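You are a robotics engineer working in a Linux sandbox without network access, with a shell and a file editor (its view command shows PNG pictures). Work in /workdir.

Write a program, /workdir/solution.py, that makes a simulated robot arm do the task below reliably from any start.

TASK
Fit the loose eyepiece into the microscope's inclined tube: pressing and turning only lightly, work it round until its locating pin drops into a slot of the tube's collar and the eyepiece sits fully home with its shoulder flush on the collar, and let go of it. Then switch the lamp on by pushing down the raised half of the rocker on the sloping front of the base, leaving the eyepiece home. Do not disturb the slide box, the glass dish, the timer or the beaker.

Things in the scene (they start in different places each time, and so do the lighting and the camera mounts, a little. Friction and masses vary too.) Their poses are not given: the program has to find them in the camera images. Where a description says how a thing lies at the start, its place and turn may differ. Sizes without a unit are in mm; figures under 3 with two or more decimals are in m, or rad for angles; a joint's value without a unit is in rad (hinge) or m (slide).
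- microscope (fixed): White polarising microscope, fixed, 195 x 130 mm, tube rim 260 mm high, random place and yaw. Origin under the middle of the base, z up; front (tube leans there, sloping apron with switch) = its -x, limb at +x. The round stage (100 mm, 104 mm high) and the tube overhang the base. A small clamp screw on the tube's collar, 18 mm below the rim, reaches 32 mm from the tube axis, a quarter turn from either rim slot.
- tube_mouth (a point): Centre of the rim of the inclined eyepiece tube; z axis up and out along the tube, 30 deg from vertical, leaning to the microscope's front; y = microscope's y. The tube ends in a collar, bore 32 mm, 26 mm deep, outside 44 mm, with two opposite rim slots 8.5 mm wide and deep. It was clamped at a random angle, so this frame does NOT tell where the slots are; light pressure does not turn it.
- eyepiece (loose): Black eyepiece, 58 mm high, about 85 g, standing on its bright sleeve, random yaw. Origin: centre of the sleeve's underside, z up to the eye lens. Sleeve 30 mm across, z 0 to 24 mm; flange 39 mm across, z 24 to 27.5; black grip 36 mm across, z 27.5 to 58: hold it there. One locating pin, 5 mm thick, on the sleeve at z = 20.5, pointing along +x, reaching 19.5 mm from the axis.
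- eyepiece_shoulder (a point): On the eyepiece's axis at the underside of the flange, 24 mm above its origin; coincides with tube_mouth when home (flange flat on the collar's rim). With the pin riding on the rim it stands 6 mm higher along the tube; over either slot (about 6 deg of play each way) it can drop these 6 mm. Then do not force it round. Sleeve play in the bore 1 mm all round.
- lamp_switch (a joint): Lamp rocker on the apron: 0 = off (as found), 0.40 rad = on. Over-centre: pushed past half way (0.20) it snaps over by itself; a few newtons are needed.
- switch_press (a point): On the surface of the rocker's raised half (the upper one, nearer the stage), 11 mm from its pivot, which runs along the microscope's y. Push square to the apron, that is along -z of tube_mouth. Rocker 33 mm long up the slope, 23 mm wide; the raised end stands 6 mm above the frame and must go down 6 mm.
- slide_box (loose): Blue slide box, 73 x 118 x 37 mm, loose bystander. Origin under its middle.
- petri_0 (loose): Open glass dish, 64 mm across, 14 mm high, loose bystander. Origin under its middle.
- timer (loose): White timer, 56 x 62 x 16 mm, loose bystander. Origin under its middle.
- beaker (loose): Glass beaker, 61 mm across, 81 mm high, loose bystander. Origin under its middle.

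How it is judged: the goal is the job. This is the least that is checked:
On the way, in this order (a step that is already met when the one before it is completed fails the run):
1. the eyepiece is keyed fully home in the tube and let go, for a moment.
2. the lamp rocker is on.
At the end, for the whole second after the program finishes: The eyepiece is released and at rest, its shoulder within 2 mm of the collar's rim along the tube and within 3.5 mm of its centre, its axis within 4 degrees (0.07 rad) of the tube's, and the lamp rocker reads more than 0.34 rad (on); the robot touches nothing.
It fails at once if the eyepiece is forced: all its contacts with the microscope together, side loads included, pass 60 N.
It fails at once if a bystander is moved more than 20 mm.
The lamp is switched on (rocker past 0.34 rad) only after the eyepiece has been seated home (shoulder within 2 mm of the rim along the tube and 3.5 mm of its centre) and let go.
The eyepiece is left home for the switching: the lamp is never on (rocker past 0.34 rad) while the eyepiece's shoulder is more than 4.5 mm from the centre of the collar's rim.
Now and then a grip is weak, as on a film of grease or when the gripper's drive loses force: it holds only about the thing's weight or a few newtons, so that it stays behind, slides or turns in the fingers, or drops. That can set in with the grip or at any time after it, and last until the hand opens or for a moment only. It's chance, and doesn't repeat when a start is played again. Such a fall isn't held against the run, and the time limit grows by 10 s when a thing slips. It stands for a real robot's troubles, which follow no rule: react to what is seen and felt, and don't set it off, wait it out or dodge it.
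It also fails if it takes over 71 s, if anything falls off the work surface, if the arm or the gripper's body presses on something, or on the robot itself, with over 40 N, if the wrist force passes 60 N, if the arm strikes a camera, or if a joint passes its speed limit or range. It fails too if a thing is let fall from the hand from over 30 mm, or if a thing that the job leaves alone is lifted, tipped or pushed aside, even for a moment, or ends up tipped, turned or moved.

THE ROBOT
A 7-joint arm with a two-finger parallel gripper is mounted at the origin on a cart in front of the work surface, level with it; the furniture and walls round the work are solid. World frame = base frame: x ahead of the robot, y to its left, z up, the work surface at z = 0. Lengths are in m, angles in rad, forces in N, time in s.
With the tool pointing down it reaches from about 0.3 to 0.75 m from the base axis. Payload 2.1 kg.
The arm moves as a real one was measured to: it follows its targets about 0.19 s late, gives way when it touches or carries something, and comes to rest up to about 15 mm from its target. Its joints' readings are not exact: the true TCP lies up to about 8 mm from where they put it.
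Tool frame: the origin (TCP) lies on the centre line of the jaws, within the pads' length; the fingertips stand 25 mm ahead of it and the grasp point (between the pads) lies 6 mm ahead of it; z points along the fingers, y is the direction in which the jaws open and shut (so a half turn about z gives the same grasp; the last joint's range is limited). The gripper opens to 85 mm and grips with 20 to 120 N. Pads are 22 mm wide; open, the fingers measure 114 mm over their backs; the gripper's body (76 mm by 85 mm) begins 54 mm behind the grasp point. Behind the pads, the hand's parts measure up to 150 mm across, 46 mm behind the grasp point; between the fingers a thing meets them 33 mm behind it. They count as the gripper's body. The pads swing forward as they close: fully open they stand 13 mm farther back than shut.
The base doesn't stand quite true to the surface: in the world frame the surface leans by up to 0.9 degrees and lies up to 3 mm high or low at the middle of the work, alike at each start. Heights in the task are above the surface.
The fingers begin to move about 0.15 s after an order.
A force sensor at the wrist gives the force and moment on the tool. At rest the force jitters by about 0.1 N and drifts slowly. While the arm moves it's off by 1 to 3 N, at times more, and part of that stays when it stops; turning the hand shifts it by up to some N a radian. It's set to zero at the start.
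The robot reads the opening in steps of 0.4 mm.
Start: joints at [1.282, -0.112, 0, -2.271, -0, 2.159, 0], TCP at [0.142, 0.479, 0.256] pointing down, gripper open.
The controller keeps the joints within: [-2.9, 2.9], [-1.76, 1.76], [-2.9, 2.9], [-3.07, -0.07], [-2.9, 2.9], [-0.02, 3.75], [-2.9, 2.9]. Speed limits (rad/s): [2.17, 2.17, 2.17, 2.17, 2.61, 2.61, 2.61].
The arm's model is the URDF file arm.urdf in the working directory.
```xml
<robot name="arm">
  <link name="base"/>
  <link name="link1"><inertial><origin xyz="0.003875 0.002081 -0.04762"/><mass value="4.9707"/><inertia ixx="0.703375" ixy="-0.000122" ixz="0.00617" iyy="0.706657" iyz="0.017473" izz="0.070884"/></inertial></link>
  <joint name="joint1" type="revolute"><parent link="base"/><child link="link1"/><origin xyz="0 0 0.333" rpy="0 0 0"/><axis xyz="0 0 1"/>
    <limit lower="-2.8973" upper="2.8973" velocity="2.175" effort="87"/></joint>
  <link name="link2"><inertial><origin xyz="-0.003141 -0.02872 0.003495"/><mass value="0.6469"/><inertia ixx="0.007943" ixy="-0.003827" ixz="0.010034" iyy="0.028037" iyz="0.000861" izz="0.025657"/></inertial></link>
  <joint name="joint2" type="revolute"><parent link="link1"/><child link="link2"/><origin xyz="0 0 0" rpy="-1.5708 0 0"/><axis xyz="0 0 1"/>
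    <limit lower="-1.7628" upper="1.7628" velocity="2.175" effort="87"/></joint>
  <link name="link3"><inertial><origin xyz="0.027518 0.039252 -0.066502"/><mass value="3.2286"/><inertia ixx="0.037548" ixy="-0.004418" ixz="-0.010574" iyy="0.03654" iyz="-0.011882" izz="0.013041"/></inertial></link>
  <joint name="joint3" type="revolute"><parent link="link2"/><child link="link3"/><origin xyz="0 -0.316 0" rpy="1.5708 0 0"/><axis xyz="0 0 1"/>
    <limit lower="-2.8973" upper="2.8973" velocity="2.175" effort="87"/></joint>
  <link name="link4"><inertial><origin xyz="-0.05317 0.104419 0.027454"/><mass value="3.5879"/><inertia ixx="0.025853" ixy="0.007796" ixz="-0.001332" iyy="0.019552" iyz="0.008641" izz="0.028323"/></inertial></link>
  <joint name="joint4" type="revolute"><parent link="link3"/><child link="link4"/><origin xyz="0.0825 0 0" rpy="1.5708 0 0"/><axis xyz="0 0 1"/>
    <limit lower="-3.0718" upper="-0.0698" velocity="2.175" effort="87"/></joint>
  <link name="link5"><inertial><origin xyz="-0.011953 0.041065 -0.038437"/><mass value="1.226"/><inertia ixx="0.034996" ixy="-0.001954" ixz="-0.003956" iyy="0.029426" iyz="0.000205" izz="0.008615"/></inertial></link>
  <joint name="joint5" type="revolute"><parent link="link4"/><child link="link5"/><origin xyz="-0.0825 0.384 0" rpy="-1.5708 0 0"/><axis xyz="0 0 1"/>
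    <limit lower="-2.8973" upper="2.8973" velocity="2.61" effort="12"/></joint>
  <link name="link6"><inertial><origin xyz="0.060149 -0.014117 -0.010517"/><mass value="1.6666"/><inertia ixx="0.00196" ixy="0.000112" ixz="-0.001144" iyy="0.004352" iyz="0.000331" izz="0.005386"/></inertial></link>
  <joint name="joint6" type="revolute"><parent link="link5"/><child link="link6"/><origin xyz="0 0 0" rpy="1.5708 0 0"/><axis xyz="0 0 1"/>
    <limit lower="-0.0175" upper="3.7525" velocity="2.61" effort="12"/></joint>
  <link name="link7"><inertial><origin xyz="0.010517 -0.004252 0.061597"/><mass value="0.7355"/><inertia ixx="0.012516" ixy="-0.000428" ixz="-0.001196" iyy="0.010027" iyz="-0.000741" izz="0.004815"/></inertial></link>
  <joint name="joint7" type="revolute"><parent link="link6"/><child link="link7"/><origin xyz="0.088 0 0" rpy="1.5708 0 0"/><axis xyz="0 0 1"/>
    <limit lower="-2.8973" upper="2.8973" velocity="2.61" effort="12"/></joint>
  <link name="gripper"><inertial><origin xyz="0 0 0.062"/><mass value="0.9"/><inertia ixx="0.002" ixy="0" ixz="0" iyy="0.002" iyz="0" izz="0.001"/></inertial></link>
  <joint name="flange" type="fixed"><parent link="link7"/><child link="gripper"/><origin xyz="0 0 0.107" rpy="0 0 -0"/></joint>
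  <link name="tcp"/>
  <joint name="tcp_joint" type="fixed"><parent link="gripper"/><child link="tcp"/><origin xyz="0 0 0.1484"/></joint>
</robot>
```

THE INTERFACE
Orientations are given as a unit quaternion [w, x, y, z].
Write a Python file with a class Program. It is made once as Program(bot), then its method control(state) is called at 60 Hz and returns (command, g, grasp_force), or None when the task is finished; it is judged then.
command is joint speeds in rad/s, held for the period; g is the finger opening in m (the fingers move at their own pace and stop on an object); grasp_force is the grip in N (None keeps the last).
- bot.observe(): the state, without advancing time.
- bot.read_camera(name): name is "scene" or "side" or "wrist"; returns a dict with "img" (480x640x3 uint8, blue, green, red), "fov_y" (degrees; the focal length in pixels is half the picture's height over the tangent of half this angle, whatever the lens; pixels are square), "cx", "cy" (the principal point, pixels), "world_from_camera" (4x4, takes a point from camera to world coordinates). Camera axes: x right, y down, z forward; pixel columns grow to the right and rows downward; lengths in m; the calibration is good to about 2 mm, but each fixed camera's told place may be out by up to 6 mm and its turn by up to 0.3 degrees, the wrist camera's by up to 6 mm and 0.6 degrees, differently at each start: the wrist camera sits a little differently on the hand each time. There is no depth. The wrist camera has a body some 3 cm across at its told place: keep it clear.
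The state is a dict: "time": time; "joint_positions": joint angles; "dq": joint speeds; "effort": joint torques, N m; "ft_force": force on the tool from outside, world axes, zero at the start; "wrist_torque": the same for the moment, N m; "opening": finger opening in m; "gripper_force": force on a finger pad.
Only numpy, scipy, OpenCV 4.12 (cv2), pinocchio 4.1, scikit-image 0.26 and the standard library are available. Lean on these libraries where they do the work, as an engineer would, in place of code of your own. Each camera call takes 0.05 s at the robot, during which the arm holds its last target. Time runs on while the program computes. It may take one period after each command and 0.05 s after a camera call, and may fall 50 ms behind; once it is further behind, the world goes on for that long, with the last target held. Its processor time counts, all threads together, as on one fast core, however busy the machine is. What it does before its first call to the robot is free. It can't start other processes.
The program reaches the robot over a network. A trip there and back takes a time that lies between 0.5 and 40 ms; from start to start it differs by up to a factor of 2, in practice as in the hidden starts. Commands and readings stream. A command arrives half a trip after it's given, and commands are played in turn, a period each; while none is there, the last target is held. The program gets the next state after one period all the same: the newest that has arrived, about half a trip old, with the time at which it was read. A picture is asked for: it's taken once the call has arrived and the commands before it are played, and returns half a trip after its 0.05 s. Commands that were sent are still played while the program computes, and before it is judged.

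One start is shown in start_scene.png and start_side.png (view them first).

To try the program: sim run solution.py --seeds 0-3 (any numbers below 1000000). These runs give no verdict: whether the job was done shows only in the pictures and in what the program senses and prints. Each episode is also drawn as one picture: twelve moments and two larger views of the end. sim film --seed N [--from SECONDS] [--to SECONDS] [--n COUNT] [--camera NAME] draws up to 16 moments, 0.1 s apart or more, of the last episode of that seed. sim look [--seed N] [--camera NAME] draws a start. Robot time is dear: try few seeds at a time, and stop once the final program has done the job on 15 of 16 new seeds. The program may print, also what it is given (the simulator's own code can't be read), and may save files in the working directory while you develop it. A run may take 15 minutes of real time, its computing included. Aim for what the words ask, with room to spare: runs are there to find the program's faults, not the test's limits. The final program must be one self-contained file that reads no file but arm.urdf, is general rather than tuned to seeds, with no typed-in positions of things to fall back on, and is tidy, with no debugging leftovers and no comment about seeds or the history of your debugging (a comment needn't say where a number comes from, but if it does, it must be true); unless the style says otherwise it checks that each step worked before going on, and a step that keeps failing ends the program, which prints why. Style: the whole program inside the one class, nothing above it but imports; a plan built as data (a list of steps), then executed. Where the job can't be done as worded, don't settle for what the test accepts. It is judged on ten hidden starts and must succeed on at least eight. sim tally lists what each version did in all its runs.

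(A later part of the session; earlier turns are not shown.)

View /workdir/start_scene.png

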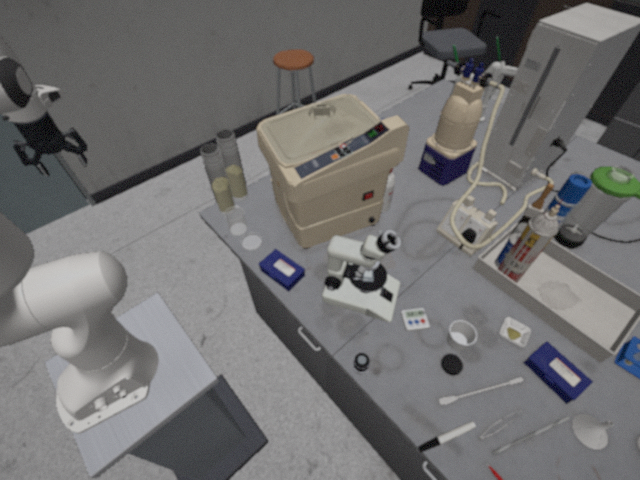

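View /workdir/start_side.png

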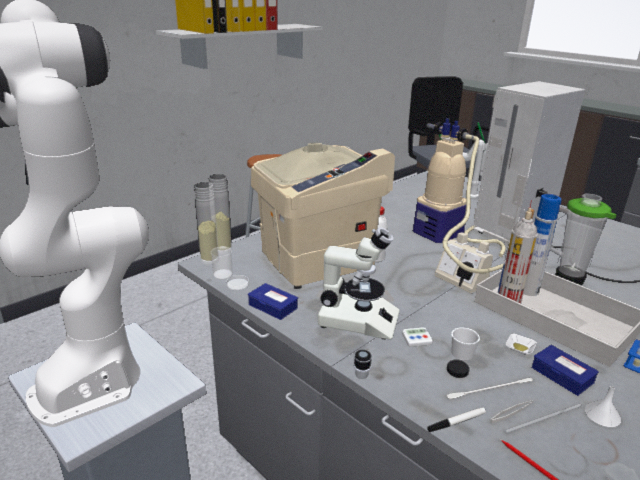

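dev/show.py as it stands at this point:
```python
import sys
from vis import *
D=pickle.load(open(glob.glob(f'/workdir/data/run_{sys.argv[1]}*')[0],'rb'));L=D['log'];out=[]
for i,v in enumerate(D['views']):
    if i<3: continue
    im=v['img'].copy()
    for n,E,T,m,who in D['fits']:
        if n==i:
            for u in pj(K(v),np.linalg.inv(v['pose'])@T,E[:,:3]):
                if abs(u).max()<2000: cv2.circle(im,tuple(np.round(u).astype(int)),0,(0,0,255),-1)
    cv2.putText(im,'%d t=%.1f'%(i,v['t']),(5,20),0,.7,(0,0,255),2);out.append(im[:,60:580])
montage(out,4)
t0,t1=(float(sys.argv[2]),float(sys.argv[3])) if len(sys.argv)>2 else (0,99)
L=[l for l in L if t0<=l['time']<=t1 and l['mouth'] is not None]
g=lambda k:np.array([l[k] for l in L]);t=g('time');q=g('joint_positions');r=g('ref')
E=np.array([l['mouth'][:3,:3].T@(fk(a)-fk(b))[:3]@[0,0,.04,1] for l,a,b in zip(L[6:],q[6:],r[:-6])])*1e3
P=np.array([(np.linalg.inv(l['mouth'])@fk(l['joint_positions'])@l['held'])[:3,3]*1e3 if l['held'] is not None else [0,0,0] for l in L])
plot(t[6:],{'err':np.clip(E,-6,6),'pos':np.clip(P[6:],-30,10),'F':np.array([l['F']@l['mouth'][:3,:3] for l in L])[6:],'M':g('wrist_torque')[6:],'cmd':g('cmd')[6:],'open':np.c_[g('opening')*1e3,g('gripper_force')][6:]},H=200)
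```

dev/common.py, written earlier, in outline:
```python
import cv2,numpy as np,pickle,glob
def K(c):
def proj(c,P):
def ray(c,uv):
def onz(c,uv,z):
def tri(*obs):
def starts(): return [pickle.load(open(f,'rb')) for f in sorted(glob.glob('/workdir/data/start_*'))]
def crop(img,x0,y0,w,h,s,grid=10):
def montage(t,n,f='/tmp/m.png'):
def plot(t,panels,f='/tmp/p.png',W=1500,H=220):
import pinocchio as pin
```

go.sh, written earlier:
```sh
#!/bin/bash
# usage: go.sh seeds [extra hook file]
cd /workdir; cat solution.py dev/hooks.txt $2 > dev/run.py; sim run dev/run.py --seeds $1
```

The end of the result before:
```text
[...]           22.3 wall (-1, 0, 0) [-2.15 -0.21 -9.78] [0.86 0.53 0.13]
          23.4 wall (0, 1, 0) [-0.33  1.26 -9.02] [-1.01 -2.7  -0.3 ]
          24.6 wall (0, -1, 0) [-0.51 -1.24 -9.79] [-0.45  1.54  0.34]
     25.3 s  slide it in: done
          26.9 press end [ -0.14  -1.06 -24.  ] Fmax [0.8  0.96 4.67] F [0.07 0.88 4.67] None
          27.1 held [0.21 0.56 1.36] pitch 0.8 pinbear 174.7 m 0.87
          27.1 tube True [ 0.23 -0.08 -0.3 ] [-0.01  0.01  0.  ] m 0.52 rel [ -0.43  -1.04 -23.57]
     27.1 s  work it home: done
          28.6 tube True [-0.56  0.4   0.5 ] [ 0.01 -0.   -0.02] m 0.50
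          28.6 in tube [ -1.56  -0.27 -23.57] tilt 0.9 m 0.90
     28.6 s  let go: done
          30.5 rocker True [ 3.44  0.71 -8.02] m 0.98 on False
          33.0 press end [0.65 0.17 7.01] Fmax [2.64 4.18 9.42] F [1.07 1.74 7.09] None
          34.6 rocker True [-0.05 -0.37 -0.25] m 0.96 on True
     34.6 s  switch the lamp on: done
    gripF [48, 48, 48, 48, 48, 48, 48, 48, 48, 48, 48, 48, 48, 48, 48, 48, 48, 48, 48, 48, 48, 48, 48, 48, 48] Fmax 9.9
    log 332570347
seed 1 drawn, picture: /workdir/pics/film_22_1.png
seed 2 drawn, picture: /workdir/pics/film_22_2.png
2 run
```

```bash
cd /workdir/dev; python3 show.py 332570347; cat > drop.txt <<'E'

_Q=Program
class Program(_Q):
    """Injects one drop: the fingers ease open for a moment at a random time of the carry."""
    t_drop=None;n=0
    def carry(s):
        if s.t_drop is None: s.t_drop=s.state['time']+np.random.default_rng().uniform(*WINDOW);s.say('drop at',s.t_drop)
        return (yield from super().carry())
    def control(s,st):
        r=super().control(st)
        if r and s.t_drop and s.t_drop<st['time']<s.t_drop+.3: r=(r[0],.038,r[2])
        return r
WINDOW=(0,1.0)
E
./go.sh 3-4 dev/drop.txt
```

View /tmp/m.png

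```text
seed 3: ran (19.5 s, 0.69 s of it while the program computed)
  peaks (forces smoothed over 0.04 s; joint_speed as a share of its limit): {'wrist_N': 5.29, 'joint_speed': 0.71}
  printed:
      0.0 s  calibrate the wrist camera: done
      0.1 s  find the microscope: done
          2.9 tube True [-7.79  3.73  2.95] [-0.17 -0.17 -2.66] m 0.77
      2.9 s  inspect the tube: done
      3.0 s  find the eyepiece: done
      7.3 s  find the pin: done
          11.3 held [-0.41  0.59  0.71] pitch 0.3 pinbear -14.5 m 0.98
     11.3 s  pick it up: done
          11.3 drop at 12.216143582702571
     13.6 s  carry it to the tube: the eyepiece has got away
          14.6 tube True [ 1.29  1.93 -1.4 ] [-0.   -0.01 -0.  ] m 0.84
          14.6 in tube [ -3.06   5.54 -22.14] tilt 0.9 m 0.13
          14.6 in tube [ -0.87   4.11 -19.03] tilt 0.5 m 0.10
          14.6 in tube [ 7.93 -7.83 -5.58] tilt 0.2 m 0.10
     14.6 s  look for it in the tube: done
     16.4 s  look for it on the bench: the eyepiece is nowhere to be seen
     17.2 s  look for it on the bench: the eyepiece is nowhere to be seen
     17.9 s  look for it on the bench: the eyepiece is nowhere to be seen
    Giving up, cannot look for it on the bench: the eyepiece is nowhere to be seen
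    gripF [47, 47, 47, 47, 47, 0, 0] Fmax 6.2
    log 492135136
seed 4: ran (15.47 s, 0.56 s of it while the program computed)
  peaks (forces smoothed over 0.04 s; joint_speed as a share of its limit): {'wrist_N': 4.34, 'joint_speed': 0.71}
  printed:
      0.0 s  calibrate the wrist camera: done
      0.1 s  find the microscope: done
          2.8 tube True [-8.16 -5.03  2.97] [ 0.02  0.34 -1.8 ] m 0.77
      2.8 s  inspect the tube: done
      3.0 s  find the eyepiece: done
      4.3 s  find the pin: done
          7.7 held [0.52 0.46 1.48] pitch 0.4 pinbear 34.7 m 0.98
      7.7 s  pick it up: done
          7.7 drop at 8.18802635783918
     10.0 s  carry it to the tube: the eyepiece has got away
          11.0 tube True [ 1.4  -0.4  -1.25] [ 0.06 -0.26 -0.03] m 0.82
          11.0 in tube [  3.77   2.89 -21.87] tilt 0.5 m 0.11
          11.0 in tube [  6.61   5.17 -18.85] tilt 0.3 m 0.12
          11.0 in tube [ -0.2    7.8  -12.85] tilt 0.4 m 0.10
     11.0 s  look for it in the tube: done
          14.0 lying True [ 488. -256.    0.] [0.3  0.21 0.62 0.86] [ 471.41 -309.51   23.74] [ 0.41  0.91 -0.04]
     14.0 s  look for it on the bench: done
     14.0 s  raise it: it lies where it cannot be gripped
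     14.0 s  raise it: it lies where it cannot be gripped
     14.0 s  raise it: it lies where it cannot be gripped
    Giving up, cannot raise it: it lies where it cannot be gripped
    gripF [46, 46, 46, 46, 0, 0, 0] Fmax 13.9
    log 226443643
seed 3 drawn, picture: /workdir/pics/film_24_3.png
seed 4 drawn, picture: /workdir/pics/film_24_4.png
2 run
```

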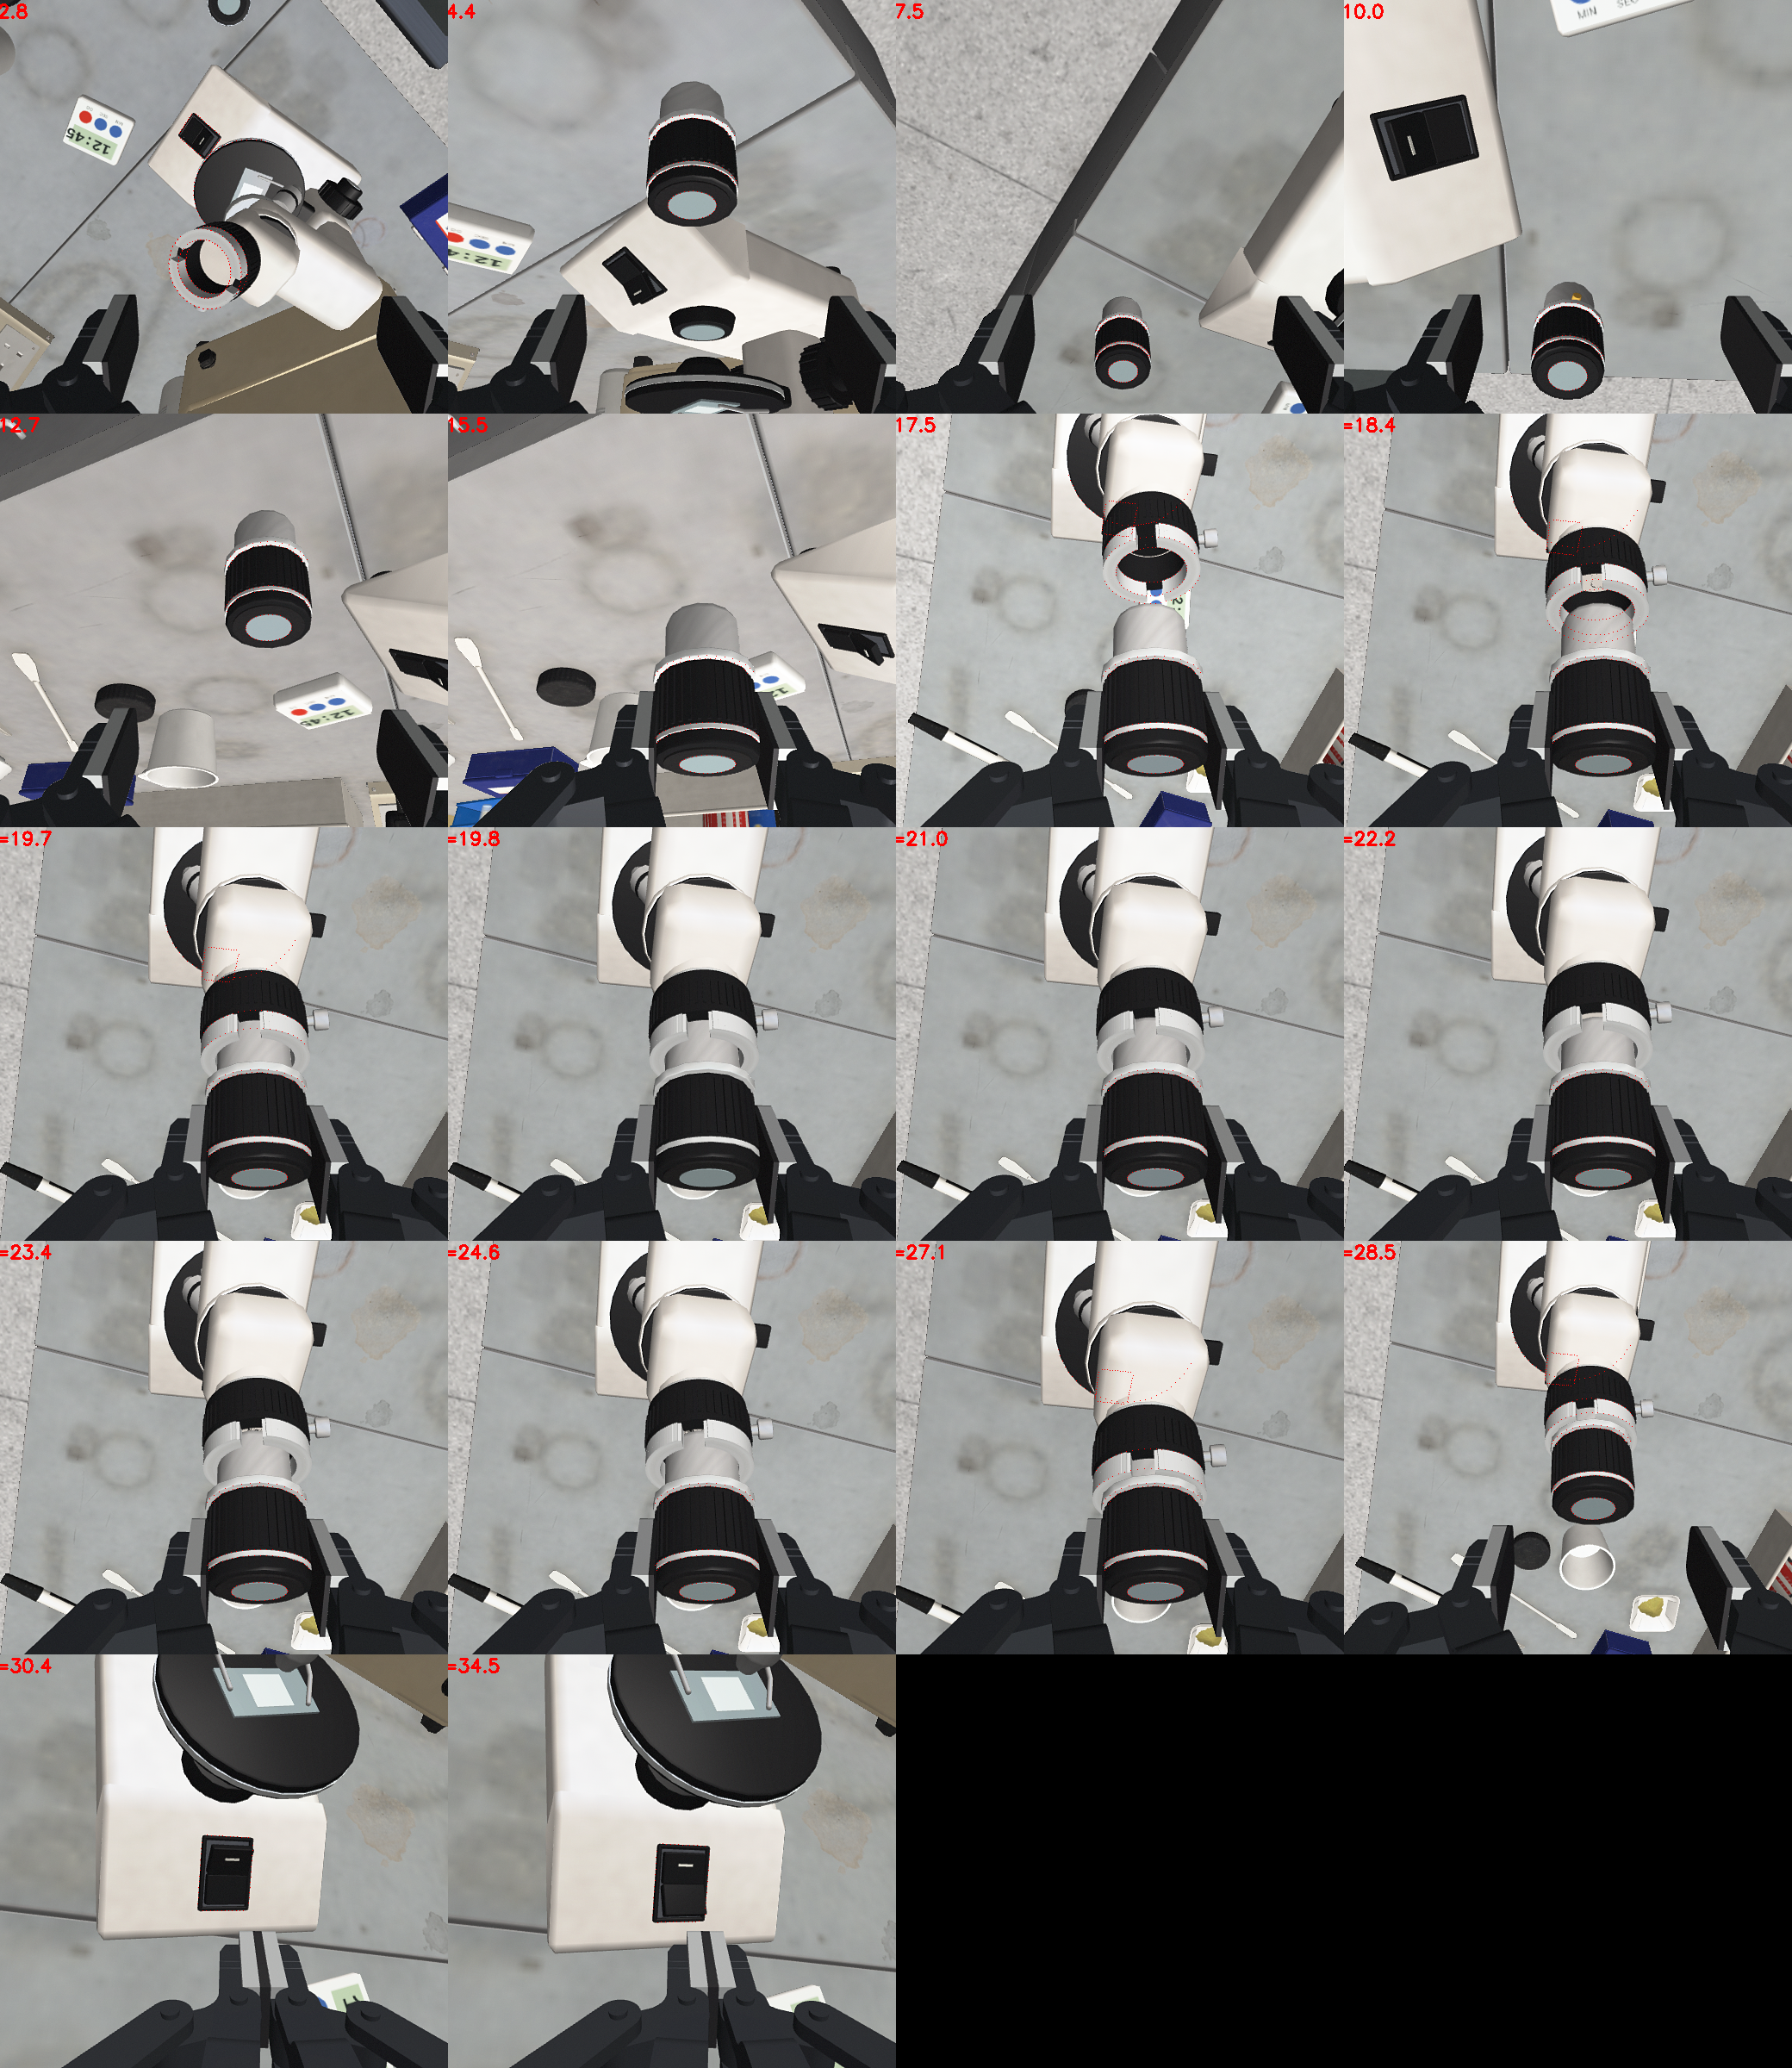

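```bash
cd /workdir; sim film --seed 3 --from 11.8 --to 15 --n 12 --camera side; sim film --seed 4 --from 7.9 --to 11 --n 12 --camera side; cd dev; python3 -c "
from common import *
a=pickle.load(open('../data/run_492135136.pkl','rb'))['views'];b=pickle.load(open('../data/run_226443643.pkl','rb'))['views']
montage([v['img'] for v in a[-2:]+b[-3:]],3)"
```

View /tmp/m.png

```text
picture: /workdir/pics/part_0_3.png
picture: /workdir/pics/part_1_4.png
```

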